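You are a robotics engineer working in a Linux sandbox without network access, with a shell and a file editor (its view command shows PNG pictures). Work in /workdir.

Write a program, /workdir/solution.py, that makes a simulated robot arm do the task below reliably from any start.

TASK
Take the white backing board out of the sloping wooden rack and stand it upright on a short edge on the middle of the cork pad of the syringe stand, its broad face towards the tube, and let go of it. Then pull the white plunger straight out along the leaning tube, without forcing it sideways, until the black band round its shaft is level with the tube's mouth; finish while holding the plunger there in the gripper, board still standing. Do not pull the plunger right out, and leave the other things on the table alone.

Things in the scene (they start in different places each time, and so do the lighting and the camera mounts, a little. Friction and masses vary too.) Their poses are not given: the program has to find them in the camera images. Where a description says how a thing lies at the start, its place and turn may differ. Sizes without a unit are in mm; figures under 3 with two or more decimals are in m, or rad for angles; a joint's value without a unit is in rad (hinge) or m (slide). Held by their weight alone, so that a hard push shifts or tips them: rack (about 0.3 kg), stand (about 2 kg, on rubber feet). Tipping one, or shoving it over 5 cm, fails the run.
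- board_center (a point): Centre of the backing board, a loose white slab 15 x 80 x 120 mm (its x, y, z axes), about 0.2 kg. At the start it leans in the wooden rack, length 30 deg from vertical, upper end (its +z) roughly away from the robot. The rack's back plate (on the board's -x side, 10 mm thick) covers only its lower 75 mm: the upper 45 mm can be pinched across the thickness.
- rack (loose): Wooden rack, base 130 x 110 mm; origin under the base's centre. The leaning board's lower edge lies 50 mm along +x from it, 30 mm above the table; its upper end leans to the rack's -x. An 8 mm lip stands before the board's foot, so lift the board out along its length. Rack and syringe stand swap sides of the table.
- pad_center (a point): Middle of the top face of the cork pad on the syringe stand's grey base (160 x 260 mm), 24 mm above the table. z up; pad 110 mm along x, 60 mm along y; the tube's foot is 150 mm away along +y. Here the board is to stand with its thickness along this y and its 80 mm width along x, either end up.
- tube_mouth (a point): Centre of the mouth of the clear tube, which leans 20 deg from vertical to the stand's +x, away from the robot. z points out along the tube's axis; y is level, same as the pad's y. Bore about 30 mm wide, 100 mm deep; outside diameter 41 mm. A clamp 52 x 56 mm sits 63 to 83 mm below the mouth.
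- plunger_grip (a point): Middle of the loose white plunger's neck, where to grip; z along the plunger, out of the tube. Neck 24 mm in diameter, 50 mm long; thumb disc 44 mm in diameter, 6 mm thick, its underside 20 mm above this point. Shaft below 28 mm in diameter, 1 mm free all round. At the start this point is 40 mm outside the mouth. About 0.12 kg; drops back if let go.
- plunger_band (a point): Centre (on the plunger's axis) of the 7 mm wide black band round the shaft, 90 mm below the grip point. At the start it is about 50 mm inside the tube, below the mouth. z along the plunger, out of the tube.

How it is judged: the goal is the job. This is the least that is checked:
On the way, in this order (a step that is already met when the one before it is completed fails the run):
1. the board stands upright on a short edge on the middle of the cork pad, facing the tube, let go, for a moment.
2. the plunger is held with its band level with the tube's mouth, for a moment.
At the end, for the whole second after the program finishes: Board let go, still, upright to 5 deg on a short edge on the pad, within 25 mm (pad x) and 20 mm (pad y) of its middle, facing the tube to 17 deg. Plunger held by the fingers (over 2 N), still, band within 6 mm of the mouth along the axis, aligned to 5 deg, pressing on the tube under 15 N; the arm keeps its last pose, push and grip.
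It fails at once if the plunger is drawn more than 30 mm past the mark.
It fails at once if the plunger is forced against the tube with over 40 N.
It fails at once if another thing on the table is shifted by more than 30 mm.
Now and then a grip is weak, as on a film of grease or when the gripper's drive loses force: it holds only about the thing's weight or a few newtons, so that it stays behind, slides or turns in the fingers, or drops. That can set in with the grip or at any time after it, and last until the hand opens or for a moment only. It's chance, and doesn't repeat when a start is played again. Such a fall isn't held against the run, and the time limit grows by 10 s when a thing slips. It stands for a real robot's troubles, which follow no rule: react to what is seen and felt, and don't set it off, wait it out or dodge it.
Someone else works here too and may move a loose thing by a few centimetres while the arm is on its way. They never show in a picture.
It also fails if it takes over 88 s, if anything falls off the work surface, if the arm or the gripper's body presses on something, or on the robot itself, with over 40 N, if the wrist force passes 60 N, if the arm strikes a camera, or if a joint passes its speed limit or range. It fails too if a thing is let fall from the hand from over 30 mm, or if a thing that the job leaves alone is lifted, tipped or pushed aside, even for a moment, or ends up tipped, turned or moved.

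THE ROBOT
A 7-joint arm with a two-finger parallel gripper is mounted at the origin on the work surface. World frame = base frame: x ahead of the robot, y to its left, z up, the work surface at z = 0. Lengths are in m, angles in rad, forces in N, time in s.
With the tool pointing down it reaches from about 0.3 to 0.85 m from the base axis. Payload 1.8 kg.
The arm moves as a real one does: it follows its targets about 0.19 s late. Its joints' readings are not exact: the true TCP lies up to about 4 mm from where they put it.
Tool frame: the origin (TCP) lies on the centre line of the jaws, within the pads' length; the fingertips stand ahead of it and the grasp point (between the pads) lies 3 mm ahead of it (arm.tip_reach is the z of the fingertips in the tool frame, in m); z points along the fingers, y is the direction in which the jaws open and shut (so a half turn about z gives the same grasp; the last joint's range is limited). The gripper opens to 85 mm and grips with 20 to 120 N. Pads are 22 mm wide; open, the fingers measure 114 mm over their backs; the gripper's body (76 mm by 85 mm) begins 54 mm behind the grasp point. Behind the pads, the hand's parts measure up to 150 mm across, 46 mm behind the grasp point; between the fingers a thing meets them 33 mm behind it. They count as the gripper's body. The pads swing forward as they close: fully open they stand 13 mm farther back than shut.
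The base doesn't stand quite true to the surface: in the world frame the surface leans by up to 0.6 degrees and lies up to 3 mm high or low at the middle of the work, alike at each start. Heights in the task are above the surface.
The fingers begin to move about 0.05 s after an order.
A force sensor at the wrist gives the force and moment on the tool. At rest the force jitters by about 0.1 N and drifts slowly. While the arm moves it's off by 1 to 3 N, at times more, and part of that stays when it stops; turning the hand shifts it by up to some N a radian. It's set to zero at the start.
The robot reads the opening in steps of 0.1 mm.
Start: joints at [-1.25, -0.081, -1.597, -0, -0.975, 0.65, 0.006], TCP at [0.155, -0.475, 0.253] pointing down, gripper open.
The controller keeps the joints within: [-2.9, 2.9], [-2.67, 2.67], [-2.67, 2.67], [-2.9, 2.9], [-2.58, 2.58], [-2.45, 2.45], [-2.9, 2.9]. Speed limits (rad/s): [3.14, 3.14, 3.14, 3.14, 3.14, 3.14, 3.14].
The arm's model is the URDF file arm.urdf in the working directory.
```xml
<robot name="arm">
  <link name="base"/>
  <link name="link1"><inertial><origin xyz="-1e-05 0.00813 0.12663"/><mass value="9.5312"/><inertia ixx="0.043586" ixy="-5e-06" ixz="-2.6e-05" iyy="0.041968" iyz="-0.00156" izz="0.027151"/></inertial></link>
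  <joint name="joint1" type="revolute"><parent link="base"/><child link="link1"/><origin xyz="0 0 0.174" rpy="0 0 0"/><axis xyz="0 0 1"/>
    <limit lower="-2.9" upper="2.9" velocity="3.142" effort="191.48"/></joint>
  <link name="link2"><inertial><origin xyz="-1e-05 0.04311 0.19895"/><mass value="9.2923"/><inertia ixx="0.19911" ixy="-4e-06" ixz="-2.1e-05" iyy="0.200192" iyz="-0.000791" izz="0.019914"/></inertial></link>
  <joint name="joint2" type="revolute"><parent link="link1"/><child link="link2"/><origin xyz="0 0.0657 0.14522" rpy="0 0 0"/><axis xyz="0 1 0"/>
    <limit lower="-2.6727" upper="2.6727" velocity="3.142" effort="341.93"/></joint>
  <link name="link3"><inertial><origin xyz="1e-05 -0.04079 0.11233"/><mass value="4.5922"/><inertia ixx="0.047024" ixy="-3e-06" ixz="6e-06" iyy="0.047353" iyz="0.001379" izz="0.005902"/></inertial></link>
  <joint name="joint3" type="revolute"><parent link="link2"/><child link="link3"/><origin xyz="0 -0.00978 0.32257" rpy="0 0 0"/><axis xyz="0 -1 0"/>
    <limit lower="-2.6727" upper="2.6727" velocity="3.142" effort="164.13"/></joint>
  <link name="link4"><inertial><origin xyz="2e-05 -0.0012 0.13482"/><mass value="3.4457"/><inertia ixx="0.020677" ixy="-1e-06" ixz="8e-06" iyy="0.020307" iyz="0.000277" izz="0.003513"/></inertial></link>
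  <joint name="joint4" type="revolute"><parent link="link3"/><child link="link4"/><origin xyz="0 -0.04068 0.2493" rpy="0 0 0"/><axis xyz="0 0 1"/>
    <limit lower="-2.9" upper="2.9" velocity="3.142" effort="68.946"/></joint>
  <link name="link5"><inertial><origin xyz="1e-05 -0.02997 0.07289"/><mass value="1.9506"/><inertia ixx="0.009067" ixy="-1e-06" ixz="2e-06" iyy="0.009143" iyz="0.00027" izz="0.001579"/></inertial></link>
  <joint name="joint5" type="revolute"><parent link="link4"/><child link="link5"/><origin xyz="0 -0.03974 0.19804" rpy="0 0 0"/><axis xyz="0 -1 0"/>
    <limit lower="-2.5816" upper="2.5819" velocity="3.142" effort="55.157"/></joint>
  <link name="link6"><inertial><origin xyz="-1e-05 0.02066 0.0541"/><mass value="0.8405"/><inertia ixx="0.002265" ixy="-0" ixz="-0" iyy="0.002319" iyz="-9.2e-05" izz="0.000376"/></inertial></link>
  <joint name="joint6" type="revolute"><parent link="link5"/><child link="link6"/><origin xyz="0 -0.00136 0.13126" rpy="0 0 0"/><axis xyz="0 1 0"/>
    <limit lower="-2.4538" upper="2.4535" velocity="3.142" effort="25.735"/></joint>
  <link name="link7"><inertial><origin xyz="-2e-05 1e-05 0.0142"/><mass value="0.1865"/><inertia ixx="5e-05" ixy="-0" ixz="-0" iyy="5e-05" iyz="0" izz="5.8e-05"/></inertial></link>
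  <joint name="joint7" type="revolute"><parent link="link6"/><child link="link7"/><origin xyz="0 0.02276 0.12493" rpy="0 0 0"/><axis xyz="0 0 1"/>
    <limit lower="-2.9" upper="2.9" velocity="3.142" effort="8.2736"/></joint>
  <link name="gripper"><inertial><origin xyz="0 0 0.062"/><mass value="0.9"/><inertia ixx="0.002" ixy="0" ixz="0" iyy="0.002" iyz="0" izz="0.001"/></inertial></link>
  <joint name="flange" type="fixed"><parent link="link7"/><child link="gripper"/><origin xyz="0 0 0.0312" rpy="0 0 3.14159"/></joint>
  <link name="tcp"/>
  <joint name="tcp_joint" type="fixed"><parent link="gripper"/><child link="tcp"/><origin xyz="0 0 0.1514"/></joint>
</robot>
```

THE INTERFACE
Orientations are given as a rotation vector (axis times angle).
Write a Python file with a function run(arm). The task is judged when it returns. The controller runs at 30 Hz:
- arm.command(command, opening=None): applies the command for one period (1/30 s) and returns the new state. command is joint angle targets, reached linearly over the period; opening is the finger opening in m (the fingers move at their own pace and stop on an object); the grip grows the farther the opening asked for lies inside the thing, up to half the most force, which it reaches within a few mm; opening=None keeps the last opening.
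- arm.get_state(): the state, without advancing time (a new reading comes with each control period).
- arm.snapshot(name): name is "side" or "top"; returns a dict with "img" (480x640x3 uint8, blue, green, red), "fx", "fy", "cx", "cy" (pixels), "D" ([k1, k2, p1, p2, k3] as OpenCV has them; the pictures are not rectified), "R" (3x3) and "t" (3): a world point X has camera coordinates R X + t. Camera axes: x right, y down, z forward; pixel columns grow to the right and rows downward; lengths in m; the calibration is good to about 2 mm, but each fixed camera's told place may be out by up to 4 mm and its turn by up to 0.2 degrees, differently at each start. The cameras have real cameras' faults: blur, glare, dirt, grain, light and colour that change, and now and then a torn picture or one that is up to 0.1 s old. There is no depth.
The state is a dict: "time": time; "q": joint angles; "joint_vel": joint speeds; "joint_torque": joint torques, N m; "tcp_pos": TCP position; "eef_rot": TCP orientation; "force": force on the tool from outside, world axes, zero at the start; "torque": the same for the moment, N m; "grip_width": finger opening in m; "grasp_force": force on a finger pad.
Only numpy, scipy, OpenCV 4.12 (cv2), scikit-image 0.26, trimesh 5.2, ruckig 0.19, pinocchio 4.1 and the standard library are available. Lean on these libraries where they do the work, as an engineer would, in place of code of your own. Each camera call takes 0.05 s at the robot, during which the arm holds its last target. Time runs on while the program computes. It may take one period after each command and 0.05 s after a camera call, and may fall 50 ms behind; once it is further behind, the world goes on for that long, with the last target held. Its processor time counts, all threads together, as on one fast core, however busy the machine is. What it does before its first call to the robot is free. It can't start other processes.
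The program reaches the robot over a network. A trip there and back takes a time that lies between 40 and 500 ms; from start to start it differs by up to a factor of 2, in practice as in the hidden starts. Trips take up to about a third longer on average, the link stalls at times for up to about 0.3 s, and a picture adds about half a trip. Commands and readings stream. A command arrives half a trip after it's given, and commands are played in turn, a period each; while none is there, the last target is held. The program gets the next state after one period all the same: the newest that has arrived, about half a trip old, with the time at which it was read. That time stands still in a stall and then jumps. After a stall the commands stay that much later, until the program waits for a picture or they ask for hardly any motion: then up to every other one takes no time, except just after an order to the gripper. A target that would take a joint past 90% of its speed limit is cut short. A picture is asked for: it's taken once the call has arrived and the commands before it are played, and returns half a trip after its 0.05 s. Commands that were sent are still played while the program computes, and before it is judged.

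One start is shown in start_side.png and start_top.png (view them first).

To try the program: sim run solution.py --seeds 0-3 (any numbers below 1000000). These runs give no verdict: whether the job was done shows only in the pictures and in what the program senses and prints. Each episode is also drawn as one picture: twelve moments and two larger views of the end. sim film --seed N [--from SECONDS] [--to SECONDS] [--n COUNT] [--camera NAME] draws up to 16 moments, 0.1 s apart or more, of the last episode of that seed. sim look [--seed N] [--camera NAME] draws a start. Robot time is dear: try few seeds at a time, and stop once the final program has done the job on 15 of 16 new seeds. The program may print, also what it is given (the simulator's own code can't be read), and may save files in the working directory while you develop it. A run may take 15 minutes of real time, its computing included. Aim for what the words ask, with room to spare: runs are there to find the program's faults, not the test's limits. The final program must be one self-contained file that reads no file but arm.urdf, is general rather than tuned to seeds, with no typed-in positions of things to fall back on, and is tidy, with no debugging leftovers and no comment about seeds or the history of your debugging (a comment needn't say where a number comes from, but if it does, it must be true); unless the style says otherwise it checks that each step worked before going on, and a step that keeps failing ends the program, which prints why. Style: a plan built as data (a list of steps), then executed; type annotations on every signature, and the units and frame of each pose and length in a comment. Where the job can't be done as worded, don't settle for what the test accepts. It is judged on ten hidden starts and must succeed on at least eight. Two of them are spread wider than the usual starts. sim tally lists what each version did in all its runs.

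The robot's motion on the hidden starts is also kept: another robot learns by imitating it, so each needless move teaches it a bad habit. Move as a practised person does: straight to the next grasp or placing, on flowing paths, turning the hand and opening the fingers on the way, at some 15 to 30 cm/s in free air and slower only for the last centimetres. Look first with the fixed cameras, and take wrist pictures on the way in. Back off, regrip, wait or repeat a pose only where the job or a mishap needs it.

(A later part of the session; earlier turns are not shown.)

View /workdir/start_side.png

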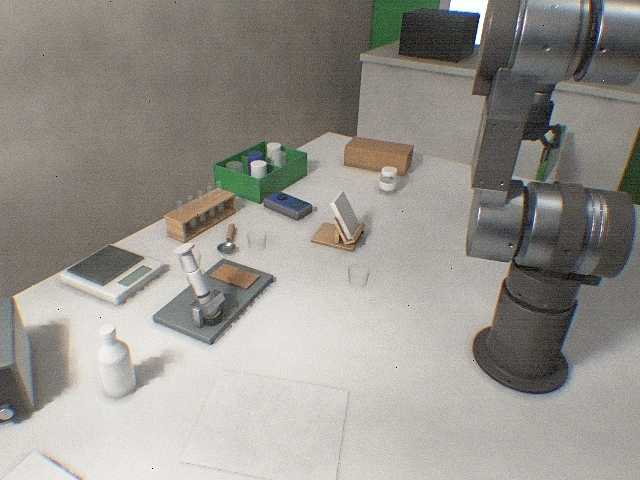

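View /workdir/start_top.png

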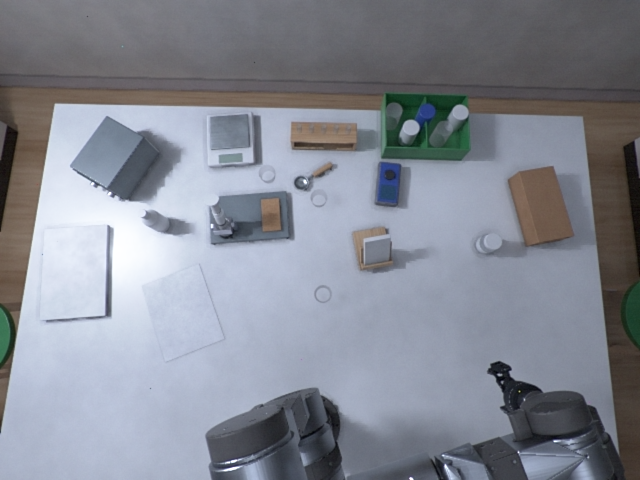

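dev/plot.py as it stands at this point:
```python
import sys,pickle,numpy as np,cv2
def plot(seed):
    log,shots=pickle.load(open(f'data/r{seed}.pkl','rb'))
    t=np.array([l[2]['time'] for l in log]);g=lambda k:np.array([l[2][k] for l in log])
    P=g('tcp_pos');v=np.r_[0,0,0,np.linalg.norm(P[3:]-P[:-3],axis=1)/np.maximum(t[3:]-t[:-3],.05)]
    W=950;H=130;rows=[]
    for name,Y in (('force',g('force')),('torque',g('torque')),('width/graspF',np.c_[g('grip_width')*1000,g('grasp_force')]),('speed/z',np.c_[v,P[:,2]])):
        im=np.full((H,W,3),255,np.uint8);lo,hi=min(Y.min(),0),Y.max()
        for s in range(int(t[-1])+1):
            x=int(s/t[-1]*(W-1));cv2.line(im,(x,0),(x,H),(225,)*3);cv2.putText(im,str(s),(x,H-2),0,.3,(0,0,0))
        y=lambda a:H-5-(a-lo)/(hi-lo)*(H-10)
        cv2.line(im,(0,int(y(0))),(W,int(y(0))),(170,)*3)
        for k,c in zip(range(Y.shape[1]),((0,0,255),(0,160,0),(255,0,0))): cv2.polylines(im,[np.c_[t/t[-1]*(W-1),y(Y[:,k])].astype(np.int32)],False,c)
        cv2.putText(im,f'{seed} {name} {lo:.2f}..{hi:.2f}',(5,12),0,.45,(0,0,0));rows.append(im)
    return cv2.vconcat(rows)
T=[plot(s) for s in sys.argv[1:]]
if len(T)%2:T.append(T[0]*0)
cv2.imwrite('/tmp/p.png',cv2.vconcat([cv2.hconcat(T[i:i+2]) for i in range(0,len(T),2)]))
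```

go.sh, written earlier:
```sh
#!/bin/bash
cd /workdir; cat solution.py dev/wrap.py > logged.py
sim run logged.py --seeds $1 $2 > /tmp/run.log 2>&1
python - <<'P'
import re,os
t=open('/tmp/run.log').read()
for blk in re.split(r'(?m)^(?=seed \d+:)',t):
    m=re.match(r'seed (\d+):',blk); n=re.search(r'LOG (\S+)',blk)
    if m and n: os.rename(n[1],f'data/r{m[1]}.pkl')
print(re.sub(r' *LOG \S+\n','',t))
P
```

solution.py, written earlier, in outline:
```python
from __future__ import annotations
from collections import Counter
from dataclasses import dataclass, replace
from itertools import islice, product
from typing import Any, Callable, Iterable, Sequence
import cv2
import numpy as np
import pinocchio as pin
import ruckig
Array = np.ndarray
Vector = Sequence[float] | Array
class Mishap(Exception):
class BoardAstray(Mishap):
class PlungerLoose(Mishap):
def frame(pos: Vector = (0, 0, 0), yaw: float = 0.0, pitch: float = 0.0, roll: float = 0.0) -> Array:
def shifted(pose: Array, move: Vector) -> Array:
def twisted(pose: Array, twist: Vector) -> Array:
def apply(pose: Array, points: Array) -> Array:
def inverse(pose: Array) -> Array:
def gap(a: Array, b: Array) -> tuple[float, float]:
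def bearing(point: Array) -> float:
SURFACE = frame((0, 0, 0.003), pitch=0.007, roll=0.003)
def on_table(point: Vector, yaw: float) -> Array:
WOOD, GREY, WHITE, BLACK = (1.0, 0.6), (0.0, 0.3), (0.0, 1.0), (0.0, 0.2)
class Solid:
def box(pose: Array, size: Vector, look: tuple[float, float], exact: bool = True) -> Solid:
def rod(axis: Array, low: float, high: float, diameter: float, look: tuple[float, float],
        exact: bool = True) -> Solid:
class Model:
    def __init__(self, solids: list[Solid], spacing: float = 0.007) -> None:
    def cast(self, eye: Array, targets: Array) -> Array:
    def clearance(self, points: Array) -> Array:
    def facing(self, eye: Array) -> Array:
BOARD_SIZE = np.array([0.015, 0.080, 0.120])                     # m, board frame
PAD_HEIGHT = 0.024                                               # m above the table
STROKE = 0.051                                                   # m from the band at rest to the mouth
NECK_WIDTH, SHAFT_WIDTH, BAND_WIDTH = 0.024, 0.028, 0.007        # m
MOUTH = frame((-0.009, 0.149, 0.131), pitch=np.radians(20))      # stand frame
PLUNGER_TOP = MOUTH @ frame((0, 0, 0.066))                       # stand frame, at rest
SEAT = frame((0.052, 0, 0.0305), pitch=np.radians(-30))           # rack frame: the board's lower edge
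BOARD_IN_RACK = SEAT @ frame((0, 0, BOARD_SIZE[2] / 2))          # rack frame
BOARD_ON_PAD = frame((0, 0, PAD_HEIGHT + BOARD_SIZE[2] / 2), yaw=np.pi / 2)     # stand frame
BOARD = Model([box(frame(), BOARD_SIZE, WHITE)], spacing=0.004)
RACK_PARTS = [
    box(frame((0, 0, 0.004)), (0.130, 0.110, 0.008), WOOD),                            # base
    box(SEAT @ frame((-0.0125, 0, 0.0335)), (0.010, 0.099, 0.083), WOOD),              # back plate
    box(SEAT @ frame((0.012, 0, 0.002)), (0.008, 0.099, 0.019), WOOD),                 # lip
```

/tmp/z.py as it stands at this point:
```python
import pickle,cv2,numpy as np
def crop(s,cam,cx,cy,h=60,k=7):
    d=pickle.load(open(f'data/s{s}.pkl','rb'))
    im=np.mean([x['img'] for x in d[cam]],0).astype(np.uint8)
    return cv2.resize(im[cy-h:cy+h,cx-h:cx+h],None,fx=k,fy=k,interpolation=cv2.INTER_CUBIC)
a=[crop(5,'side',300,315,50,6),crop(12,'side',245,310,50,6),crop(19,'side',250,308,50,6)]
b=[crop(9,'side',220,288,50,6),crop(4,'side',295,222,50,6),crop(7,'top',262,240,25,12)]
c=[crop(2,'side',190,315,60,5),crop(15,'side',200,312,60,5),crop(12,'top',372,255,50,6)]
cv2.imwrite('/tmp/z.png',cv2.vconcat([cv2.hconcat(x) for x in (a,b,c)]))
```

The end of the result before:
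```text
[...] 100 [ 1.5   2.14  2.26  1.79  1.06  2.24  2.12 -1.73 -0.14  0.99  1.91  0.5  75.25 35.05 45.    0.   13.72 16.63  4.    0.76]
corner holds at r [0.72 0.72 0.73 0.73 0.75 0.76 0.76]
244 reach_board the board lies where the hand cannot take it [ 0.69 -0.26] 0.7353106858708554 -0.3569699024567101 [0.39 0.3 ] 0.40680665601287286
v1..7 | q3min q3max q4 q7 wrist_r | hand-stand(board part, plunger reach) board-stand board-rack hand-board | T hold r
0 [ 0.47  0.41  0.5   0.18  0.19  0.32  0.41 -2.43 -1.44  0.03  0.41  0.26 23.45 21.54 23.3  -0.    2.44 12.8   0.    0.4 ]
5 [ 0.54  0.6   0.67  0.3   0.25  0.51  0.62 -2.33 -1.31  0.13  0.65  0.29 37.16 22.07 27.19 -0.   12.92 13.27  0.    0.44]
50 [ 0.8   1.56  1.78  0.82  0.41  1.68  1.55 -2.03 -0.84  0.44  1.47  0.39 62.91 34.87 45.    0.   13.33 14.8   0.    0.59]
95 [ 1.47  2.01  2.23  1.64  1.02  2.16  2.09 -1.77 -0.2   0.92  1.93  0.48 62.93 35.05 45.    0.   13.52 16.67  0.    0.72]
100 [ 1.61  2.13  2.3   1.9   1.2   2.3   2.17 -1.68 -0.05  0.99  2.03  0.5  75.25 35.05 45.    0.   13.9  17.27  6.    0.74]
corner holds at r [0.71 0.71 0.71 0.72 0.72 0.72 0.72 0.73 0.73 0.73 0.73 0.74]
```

```bash
cd /workdir; for s in 104 32 39 58; do sim run solution.py --seeds $s --film | sed 's/(forces smoothed.*limit)//; /printed:/d'; done
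```

```text
seed 104: ran (16.87 s, 0.56 s of it while the program computed)
  peaks : {'wrist_N': 10.04, 'joint_speed': 0.61}
    the board stands +4 mm (x) and +0 mm (y) from the pad's middle
    the band is +0.0 mm from the mouth, with 2.9 N across the tube
    done: the board stands on the pad and the plunger is held at its mark
seed 104 drawn, picture: /workdir/pics/film_97_104.png
1 run
seed 32: ran (20.72 s, 1.03 s of it while the program computed)
  peaks : {'wrist_N': 11.49, 'joint_speed': 0.62}
    the board stands +1 mm (x) and -1 mm (y) from the pad's middle
    the band is -0.5 mm from the mouth, with 3.3 N across the tube
    done: the board stands on the pad and the plunger is held at its mark
seed 32 drawn, picture: /workdir/pics/film_98_32.png
1 run
seed 39: ran (21.87 s, 1.02 s of it while the program computed)
  peaks : {'wrist_N': 22.81, 'joint_speed': 0.61}
    the board stands +2 mm (x) and -4 mm (y) from the pad's middle
    the band is -0.5 mm from the mouth, with 1.8 N across the tube
    done: the board stands on the pad and the plunger is held at its mark
seed 39 drawn, picture: /workdir/pics/film_99_39.png
1 run
seed 58: ran (19.97 s, 0.77 s of it while the program computed)
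  peaks : {'wrist_N': 10.47, 'joint_speed': 0.61}
    the board stands +8 mm (x) and -4 mm (y) from the pad's middle
    the band is +0.5 mm from the mouth, with 0.8 N across the tube
    done: the board stands on the pad and the plunger is held at its mark
seed 58 drawn, picture: /workdir/pics/film_100_58.png
1 run
```

```bash
cd /workdir; dev/go.sh 39; python dev/plot.py 39 107
```

View /tmp/p.png

View /workdir/pics/film_100_58.png

```text
seed 39: ran (21.56 s, 1.0 s of it while the program computed)
  peaks : {'wrist_N': 15.37, 'joint_speed': 0.61}
    the board stands +1 mm (x) and -4 mm (y) from the pad's middle
    the band is -0.5 mm from the mouth, with 1.8 N across the tube
    done: the board stands on the pad and the plunger is held at its mark
seed 39 drawn, picture: /workdir/pics/film_101_39.png
1 run
```

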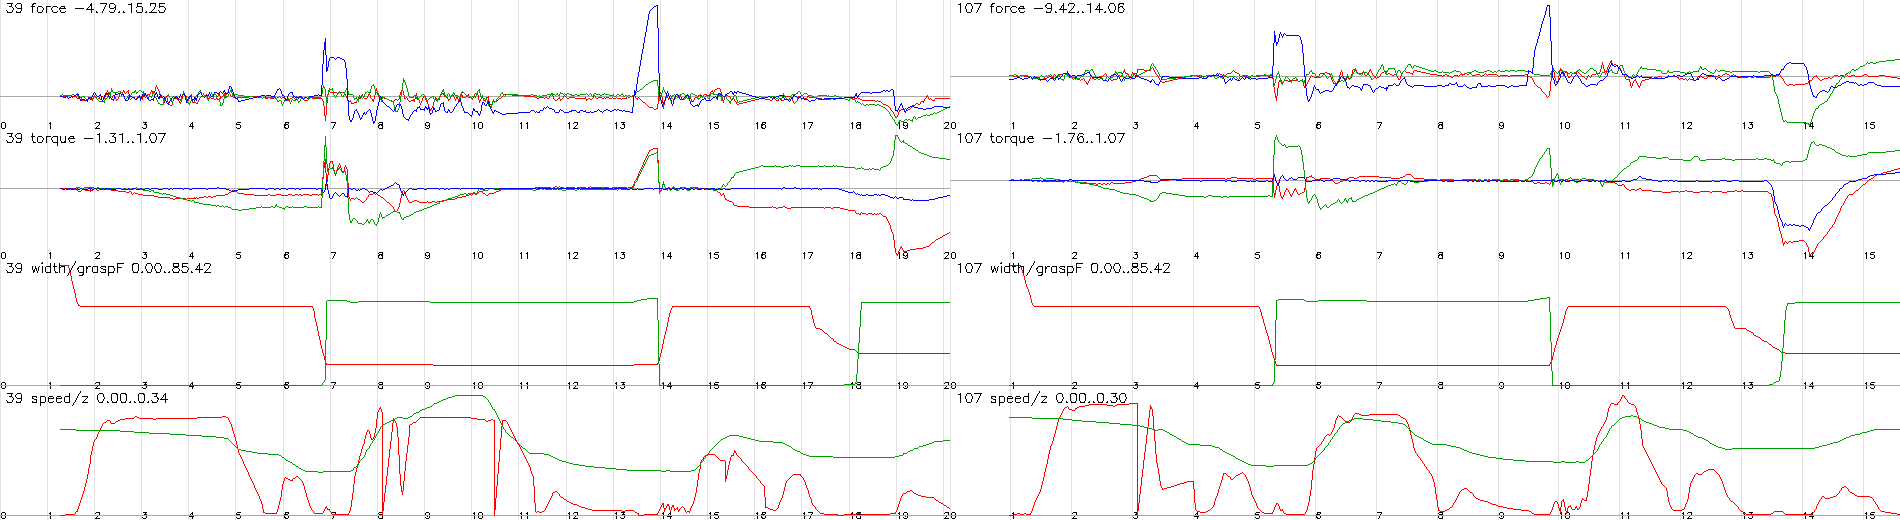

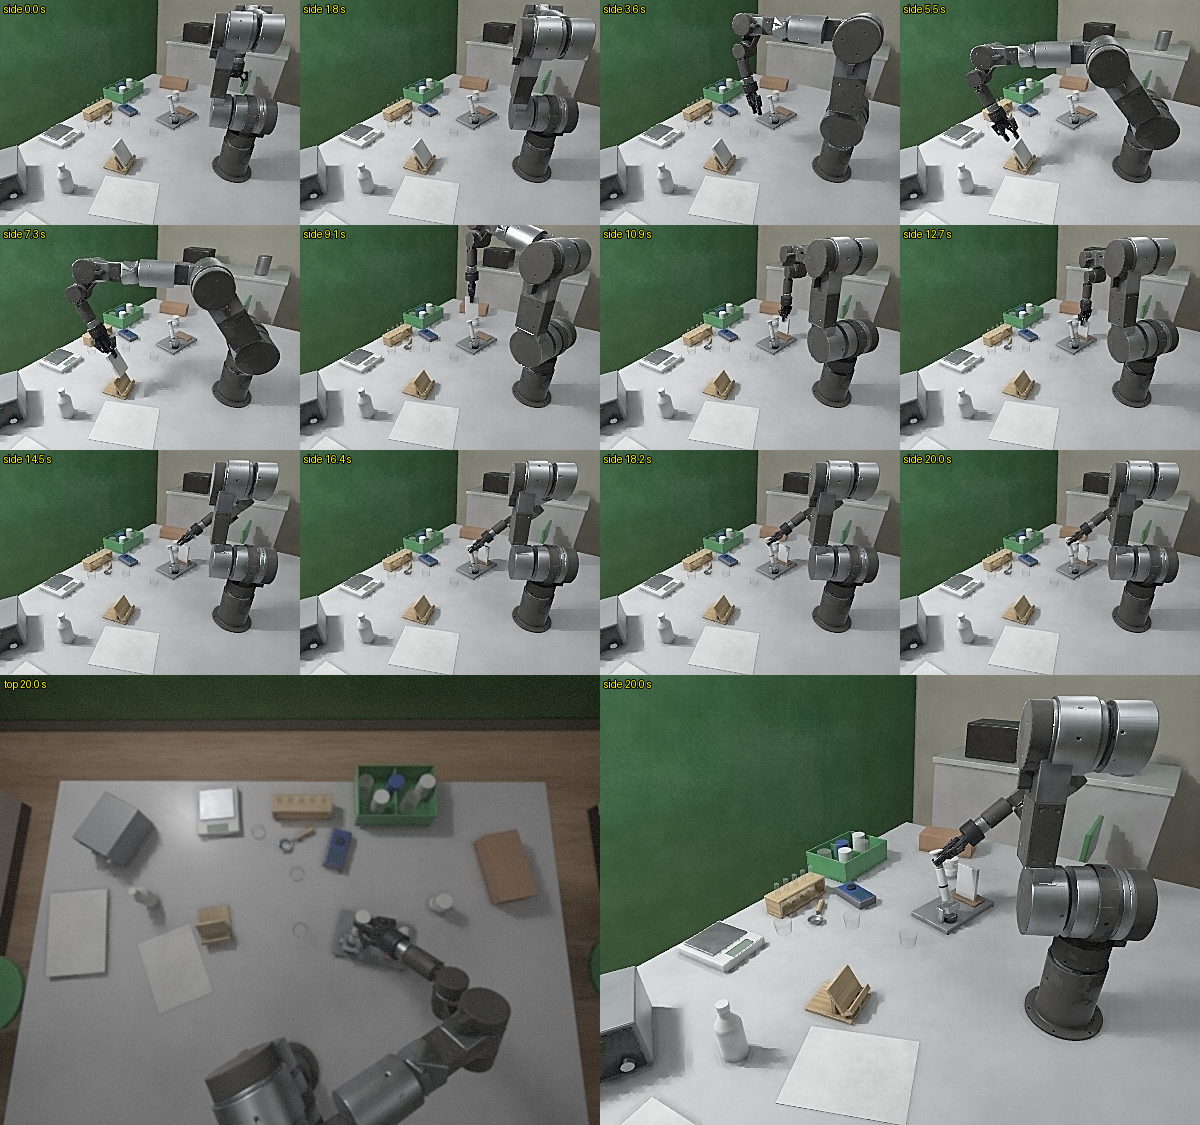

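```bash
cd /workdir; python - <<'E'
import ast,re
s=open('solution.py').read();t=ast.parse(s)
print('unannotated',[n.name for n in ast.walk(t) if isinstance(n,ast.FunctionDef) and (n.returns is None or any(a.annotation is None and a.arg!='self' for a in n.args.args))])
names=[n.name for n in ast.walk(t) if isinstance(n,(ast.FunctionDef,ast.ClassDef))]+re.findall(r'(?m)^([A-Z_]+) =',s)+['islice','product','replace','Counter','Iterable']
print('unused',[n for n in names if len(re.findall(r'\b'+n+r'\b',s))<2], 'long',sum(len(l)>120 for l in s.splitlines()), re.findall(r'(?i)seed|debug',s))
E
md5sum solution.py; sim run solution.py --seeds 200-215 --film | sed 's/(forces smoothed.*limit)//; /printed:/d'
```

```text
unannotated []
unused ['run'] long 0 []
436422aefa06b21087f84af9e0f714a5  solution.py
seed 200: ran (17.32 s, 0.92 s of it while the program computed)
  peaks : {'wrist_N': 10.97, 'joint_speed': 0.6}
    the board stands +3 mm (x) and +1 mm (y) from the pad's middle
    the band is -0.5 mm from the mouth, with 2.4 N across the tube
    done: the board stands on the pad and the plunger is held at its mark
seed 201: ran (17.32 s, 0.68 s of it while the program computed)
  peaks : {'wrist_N': 13.1, 'joint_speed': 0.59}
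    the board stands +9 mm (x) and +2 mm (y) from the pad's middle
    the band is +0.0 mm from the mouth, with 1.6 N across the tube
    done: the board stands on the pad and the plunger is held at its mark
seed 202: ran (16.77 s, 0.68 s of it while the program computed)
  peaks : {'wrist_N': 11.6, 'joint_speed': 0.62}
    the board stands -1 mm (x) and -2 mm (y) from the pad's middle
    the band is +0.0 mm from the mouth, with 1.5 N across the tube
    done: the board stands on the pad and the plunger is held at its mark
seed 203: ran (17.29 s, 0.78 s of it while the program computed)
  peaks : {'wrist_N': 11.09, 'joint_speed': 0.61}
    the board stands +4 mm (x) and -0 mm (y) from the pad's middle
    the band is -0.5 mm from the mouth, with 2.7 N across the tube
    done: the board stands on the pad and the plunger is held at its mark
seed 204: ran (16.88 s, 0.61 s of it while the program computed)
  peaks : {'wrist_N': 16.05, 'joint_speed': 0.59}
    the board stands +2 mm (x) and -3 mm (y) from the pad's middle
    the band is -0.5 mm from the mouth, with 2.8 N across the tube
    done: the board stands on the pad and the plunger is held at its mark
seed 205: ran (17.27 s, 0.71 s of it while the program computed)
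  peaks : {'wrist_N': 19.59, 'joint_speed': 0.6}
    the board stands +4 mm (x) and +2 mm (y) from the pad's middle
    the band is -1.5 mm from the mouth, with 4.6 N across the tube
    done: the board stands on the pad and the plunger is held at its mark
seed 206: ran (17.16 s, 0.63 s of it while the program computed)
  peaks : {'wrist_N': 12.17, 'joint_speed': 0.62}
    the board stands +3 mm (x) and -2 mm (y) from the pad's middle
    the band is -0.5 mm from the mouth, with 0.4 N across the tube
    done: the board stands on the pad and the plunger is held at its mark
seed 207: ran (16.99 s, 0.83 s of it while the program computed)
  peaks : {'wrist_N': 15.64, 'joint_speed': 0.57}
    the board stands +9 mm (x) and +1 mm (y) from the pad's middle
    the band is +0.0 mm from the mouth, with 1.7 N across the tube
    done: the board stands on the pad and the plunger is held at its mark
seed 208: ran (17.49 s, 0.68 s of it while the program computed)
  peaks : {'wrist_N': 10.07, 'joint_speed': 0.61}
    the board stands +0 mm (x) and -4 mm (y) from the pad's middle
    the band is -0.5 mm from the mouth, with 2.3 N across the tube
    done: the board stands on the pad and the plunger is held at its mark
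seed 209: ran (20.01 s, 0.82 s of it while the program computed)
  peaks : {'wrist_N': 12.0, 'joint_speed': 0.62}
    the board stands +3 mm (x) and -5 mm (y) from the pad's middle
    the band is +0.5 mm from the mouth, with 2.3 N across the tube
    done: the board stands on the pad and the plunger is held at its mark
seed 210: ran (19.17 s, 0.54 s of it while the program computed)
  peaks : {'wrist_N': 12.11, 'joint_speed': 0.64}
    the board stands +9 mm (x) and -4 mm (y) from the pad's middle
    the band is +0.5 mm from the mouth, with 0.5 N across the tube
    done: the board stands on the pad and the plunger is held at its mark
seed 211: ran (19.73 s, 0.92 s of it while the program computed)
  peaks : {'wrist_N': 17.18, 'joint_speed': 0.6}
    the board stands -0 mm (x) and -4 mm (y) from the pad's middle
    the band is +0.0 mm from the mouth, with 0.6 N across the tube
    done: the board stands on the pad and the plunger is held at its mark
seed 212: ran (20.78 s, 0.93 s of it while the program computed)
  peaks : {'wrist_N': 14.6, 'joint_speed': 0.62}
    the board stands +9 mm (x) and -3 mm (y) from the pad's middle
    the band is -0.5 mm from the mouth, with 1.1 N across the tube
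    done: the board stands on the pad and the plunger is held at its mark
seed 213: ran (19.77 s, 0.78 s of it while the program computed)
  peaks : {'wrist_N': 13.07, 'joint_speed': 0.62}
    the board stands +1 mm (x) and -2 mm (y) from the pad's middle
    the band is +0.0 mm from the mouth, with 3.9 N across the tube
    done: the board stands on the pad and the plunger is held at its mark
seed 214: ran (17.59 s, 0.82 s of it while the program computed)
  peaks : {'wrist_N': 11.85, 'joint_speed': 0.57}
    the board stands +6 mm (x) and +2 mm (y) from the pad's middle
    the band is +0.0 mm from the mouth, with 2.5 N across the tube
    done: the board stands on the pad and the plunger is held at its mark
seed 215: ran (20.92 s, 0.73 s of it while the program computed)
  peaks : {'wrist_N': 19.13, 'joint_speed': 0.6}
    could not carry the board to the pad: the board is not between the fingers
    the board stands +14 mm (x) and +1 mm (y) from the pad's middle
    the band is +0.0 mm from the mouth, with 1.3 N across the tube
    done: the board stands on the pad and the plunger is held at its mark
seed 200 drawn, picture: /workdir/pics/film_117_200.png
seed 201 drawn, picture: /workdir/pics/film_117_201.png
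seed 202 drawn, picture: /workdir/pics/film_117_202.png
seed 203 drawn, picture: /workdir/pics/film_117_203.png
seed 204 drawn, picture: /workdir/pics/film_117_204.png
seed 205 drawn, picture: /workdir/pics/film_117_205.png
seed 206 drawn, picture: /workdir/pics/film_117_206.png
seed 207 drawn, picture: /workdir/pics/film_117_207.png
seed 208 drawn, picture: /workdir/pics/film_117_208.png
seed 209 drawn, picture: /workdir/pics/film_117_209.png
seed 210 drawn, picture: /workdir/pics/film_117_210.png
seed 211 drawn, picture: /workdir/pics/film_117_211.png
seed 212 drawn, picture: /workdir/pics/film_117_212.png
seed 213 drawn, picture: /workdir/pics/film_117_213.png
seed 214 drawn, picture: /workdir/pics/film_117_214.png
seed 215 drawn, picture: /workdir/pics/film_117_215.png
16 run
```

```bash
cd /workdir; python - <<'E'
import cv2
T=[]
for s in range(200,216):
    im=cv2.imread(f'pics/film_117_{s}.png')[675:,600:][130:350,130:430]
    im=cv2.resize(im,None,fx=1.6,fy=1.6,interpolation=2);cv2.putText(im,str(s),(5,20),0,.7,(0,0,255),2);T.append(im)
cv2.imwrite('/tmp/z.png',cv2.vconcat([cv2.hconcat(T[i:i+4]) for i in range(0,16,4)]))
E
sim film --seed 215 --from 4.5 --to 12 --n 16; sim tally solution.py; md5sum solution.py
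```

View /tmp/z.png

View /workdir/pics/film_117_215.png

```text
picture: /workdir/pics/part_1_215.png
versions 1-12: 39 runs
version 13, logged.py: 1 runs, on seeds 19; peak wrist force 11 N, highest fall 168 mm, largest shift of a thing to be left alone 6 mm
version 14, logged.py: 1 runs, on seeds 17; peak wrist force 16 N, highest fall 102 mm, largest shift of a thing to be left alone 164 mm
version 15, logged.py: 1 runs, on seeds 14; peak wrist force 11 N, highest fall 0 mm, largest shift of a thing to be left alone 2 mm
version 16, logged.py: 1 runs, on seeds 15; peak wrist force 24 N, highest fall 0 mm, largest shift of a thing to be left alone 0 mm
version 17, logged.py: 1 runs, on seeds 18; peak wrist force 14 N, highest fall 20 mm, largest shift of a thing to be left alone 3 mm
version 18, logged.py: 1 runs, on seeds 3; peak wrist force 8 N, highest fall 0 mm, largest shift of a thing to be left alone 2 mm
version 19, logged.py: 1 runs, on seeds 6; peak wrist force 14 N, highest fall 0 mm, largest shift of a thing to be left alone 2 mm
version 20, solution.py: 8 runs, on seeds 100-107; peak wrist force 14 N, highest fall 0 mm, largest shift of a thing to be left alone 4 mm
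version 21, capture.py: 40 runs, on seeds 20-59; peak wrist force 1 N, highest fall 0 mm, largest shift of a thing to be left alone 0 mm
version 22, logged.py: 2 runs, on seeds 102,107; peak wrist force 14 N, highest fall 0 mm, largest shift of a thing to be left alone 4 mm
version 23, solution.py as it stands: 20 runs, on seeds 32,39,58,104,200-215; peak wrist force 23 N, highest fall 0 mm, largest shift of a thing to be left alone 6 mm
version 24, logged.py: 1 runs, on seeds 39; peak wrist force 15 N, highest fall 0 mm, largest shift of a thing to be left alone 3 mm
436422aefa06b21087f84af9e0f714a5  solution.py
```

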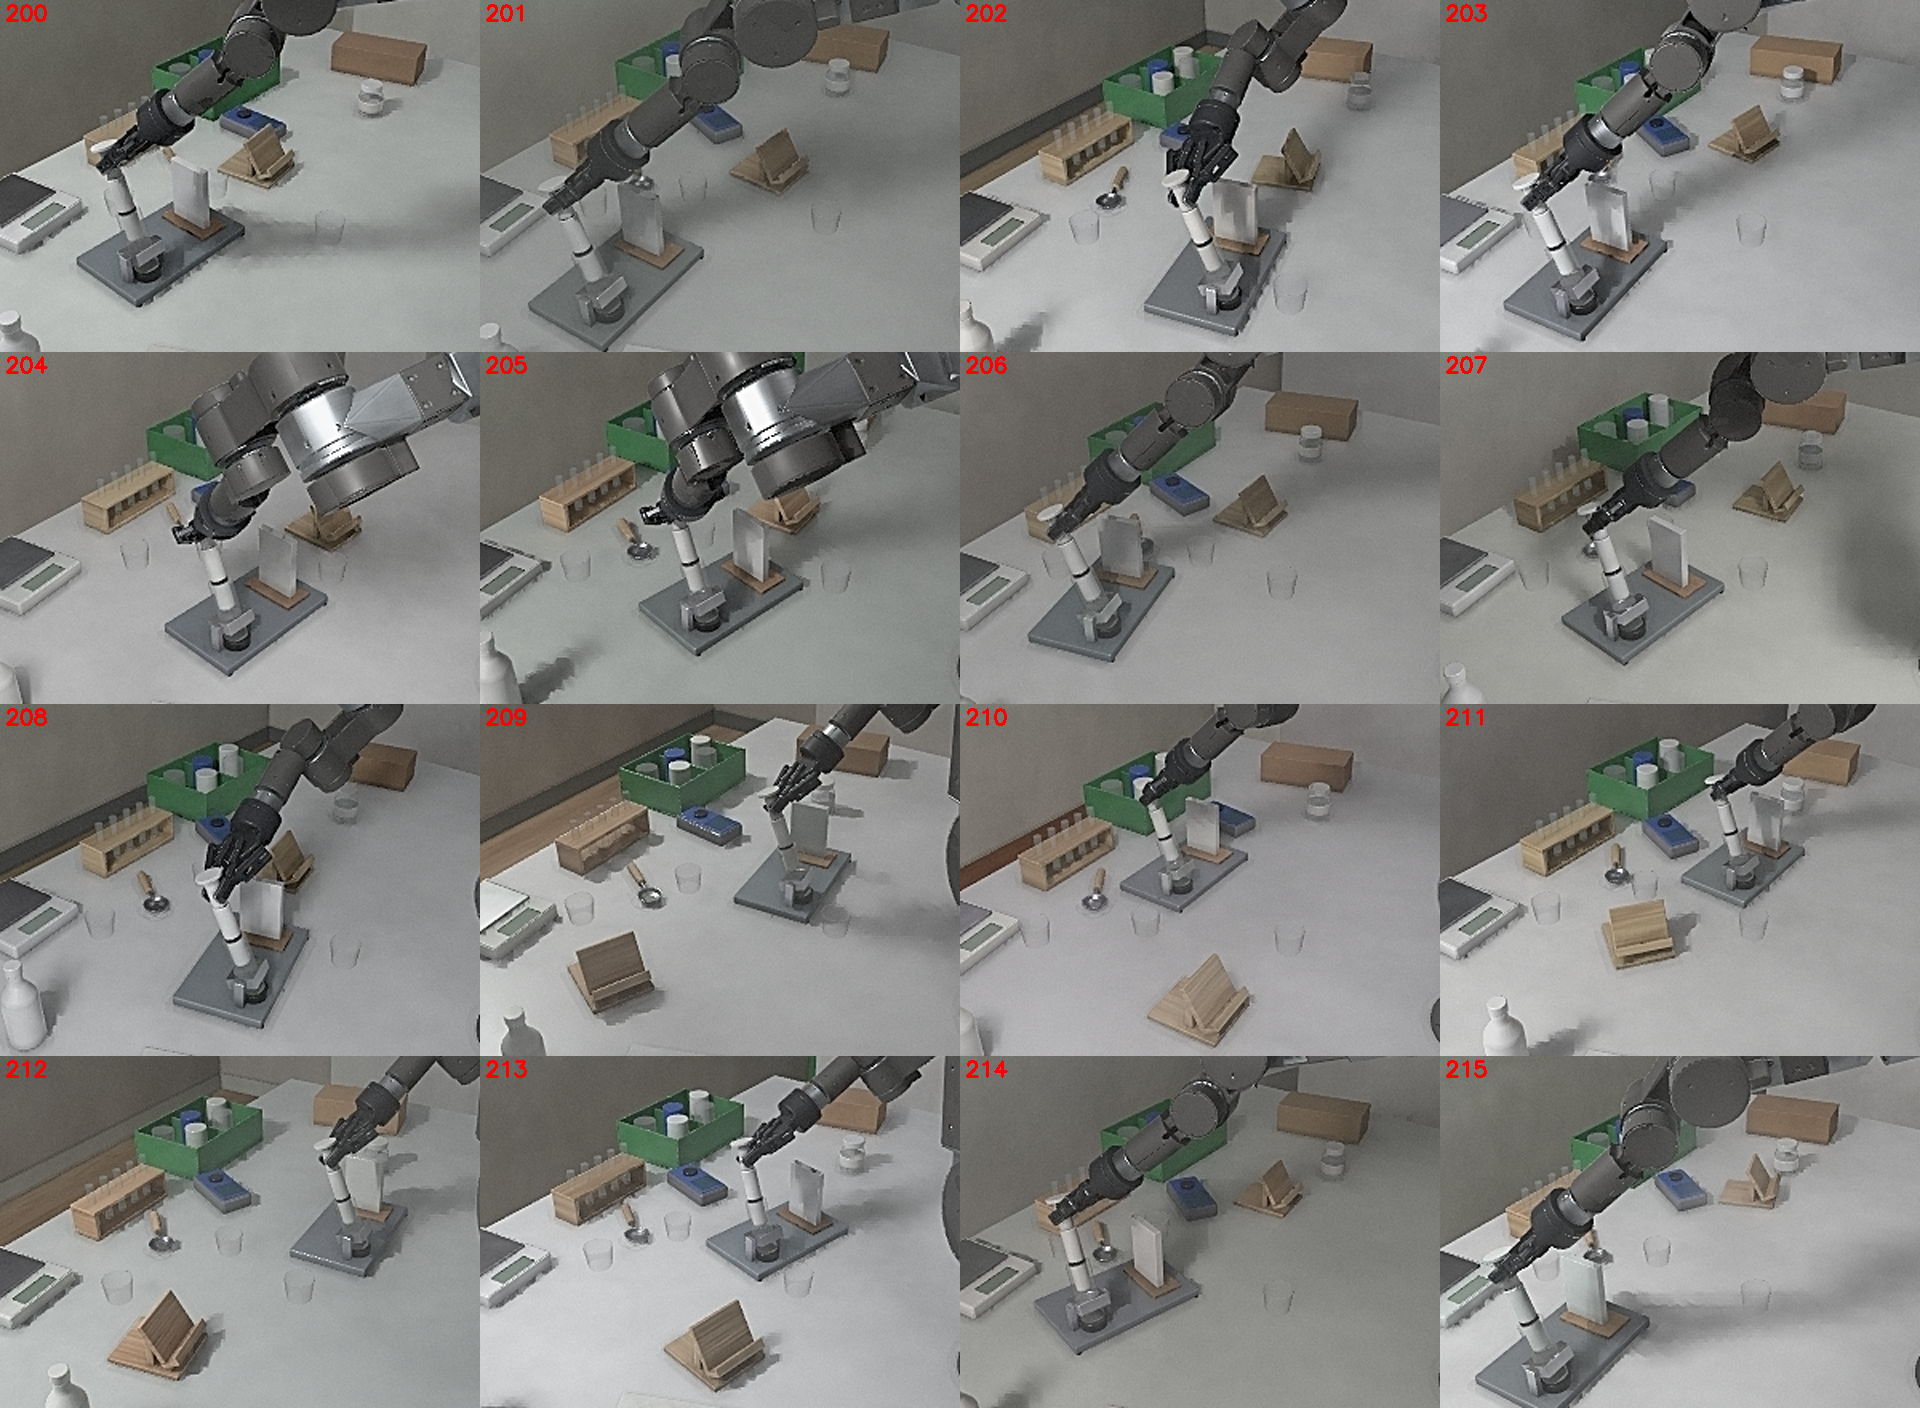

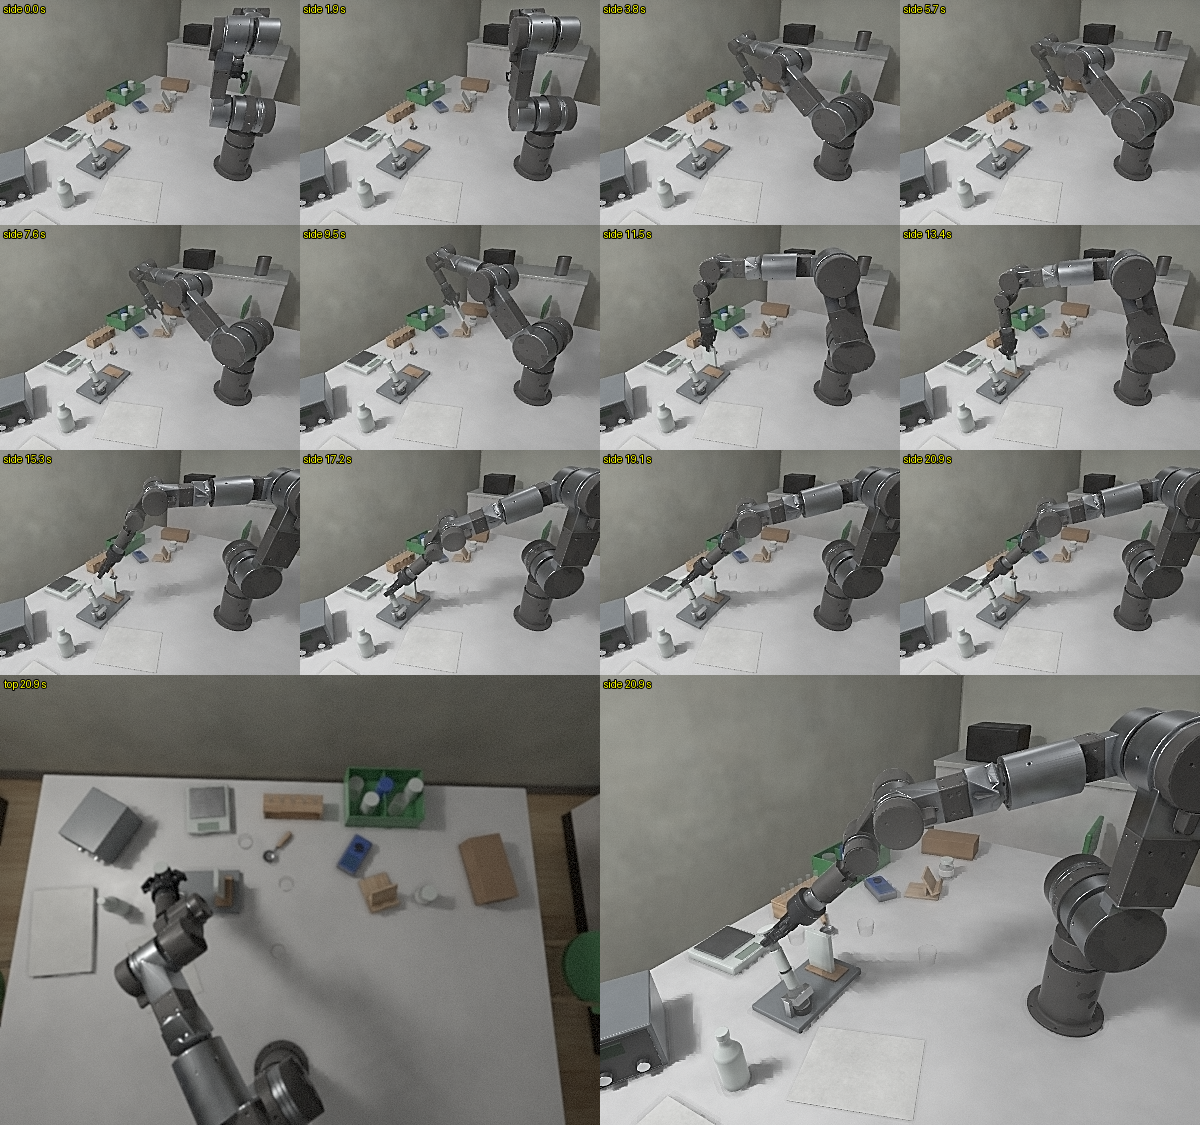

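```bash
cd /workdir; cat > dev/shift.py <<'E'
import sys,pickle; sys.path.insert(0,'.')
from solution import *
class A:
    def get_state(s): return dict(q=np.zeros(7))
r=Robot(A())
def view(sh): r.state=sh[2]; return View(sh[0],sh[1],r.balls())
for s,tally in ((39,3),(102,'<=4'),(107,'<=4'),(14,2),(15,0),(3,2),(6,2),(19,6),(18,3)):
    log,shots=pickle.load(open(f'data/r{s}.pkl','rb'));first=[view(x) for x in shots[:2]];last=view(shots[-1]);o=[]
    for m,m2,y in ((RACK,EMPTY_RACK,np.pi),(STAND,Model(STAND_PARTS[:2]),0)):
        t=locate(m,first,y);f=(.01,.01,0,0,0,.1)
        a=fit(m,first[:1],t.pose,f,t.shifts);b=fit(m2,[last],t.pose,f,t.shifts)
        o.append('%.1f mm %.1f deg'%(gap(a.pose,b.pose)[0]*1e3,gap(a.pose,b.pose)[1]*57))
    print(s,'tally',tally,'| rack',o[0],'| stand',o[1])
E
OMP_NUM_THREADS=1 python dev/shift.py; sim tally | head -14
```

```text
39 tally 3 | rack 2.7 mm 0.7 deg | stand 0.3 mm 0.0 deg
102 tally <=4 | rack 2.4 mm 0.2 deg | stand 0.0 mm 0.2 deg
107 tally <=4 | rack 3.9 mm 0.1 deg | stand 0.9 mm 0.3 deg
14 tally 2 | rack 1.6 mm 0.1 deg | stand 0.2 mm 0.3 deg
15 tally 0 | rack 0.1 mm 0.1 deg | stand 0.2 mm 0.3 deg
3 tally 2 | rack 1.9 mm 0.5 deg | stand 0.4 mm 0.0 deg
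6 tally 2 | rack 1.2 mm 0.1 deg | stand 0.2 mm 0.2 deg
19 tally 6 | rack 5.4 mm 0.1 deg | stand 0.5 mm 0.2 deg
18 tally 3 | rack 3.0 mm 1.2 deg | stand 1.2 mm 0.3 deg
versions 1-12: 39 runs
version 13, logged.py: 1 runs, on seeds 19; peak wrist force 11 N, highest fall 168 mm, largest shift of a thing to be left alone 6 mm
version 14, logged.py: 1 runs, on seeds 17; peak wrist force 16 N, highest fall 102 mm, largest shift of a thing to be left alone 164 mm
version 15, logged.py: 1 runs, on seeds 14; peak wrist force 11 N, highest fall 0 mm, largest shift of a thing to be left alone 2 mm
version 16, logged.py: 1 runs, on seeds 15; peak wrist force 24 N, highest fall 0 mm, largest shift of a thing to be left alone 0 mm
version 17, logged.py: 1 runs, on seeds 18; peak wrist force 14 N, highest fall 20 mm, largest shift of a thing to be left alone 3 mm
version 18, logged.py: 1 runs, on seeds 3; peak wrist force 8 N, highest fall 0 mm, largest shift of a thing to be left alone 2 mm
version 19, logged.py: 1 runs, on seeds 6; peak wrist force 14 N, highest fall 0 mm, largest shift of a thing to be left alone 2 mm
version 20, solution.py: 8 runs, on seeds 100-107; peak wrist force 14 N, highest fall 0 mm, largest shift of a thing to be left alone 4 mm
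version 21, capture.py: 40 runs, on seeds 20-59; peak wrist force 1 N, highest fall 0 mm, largest shift of a thing to be left alone 0 mm
version 22, logged.py: 2 runs, on seeds 102,107; peak wrist force 14 N, highest fall 0 mm, largest shift of a thing to be left alone 4 mm
version 23, solution.py as it stands: 20 runs, on seeds 32,39,58,104,200-215; peak wrist force 23 N, highest fall 0 mm, largest shift of a thing to be left alone 6 mm
version 24, logged.py: 1 runs, on seeds 39; peak wrist force 15 N, highest fall 0 mm, largest shift of a thing to be left alone 3 mm
```

```bash
cd /workdir; mv capture.py probe.py logged.py dev/; rm -rf __pycache__; md5sum solution.py; ls
```

```text
436422aefa06b21087f84af9e0f714a5  solution.py
arm.urdf
data
dev
pics
solution.py
start_side.png
start_top.png
```

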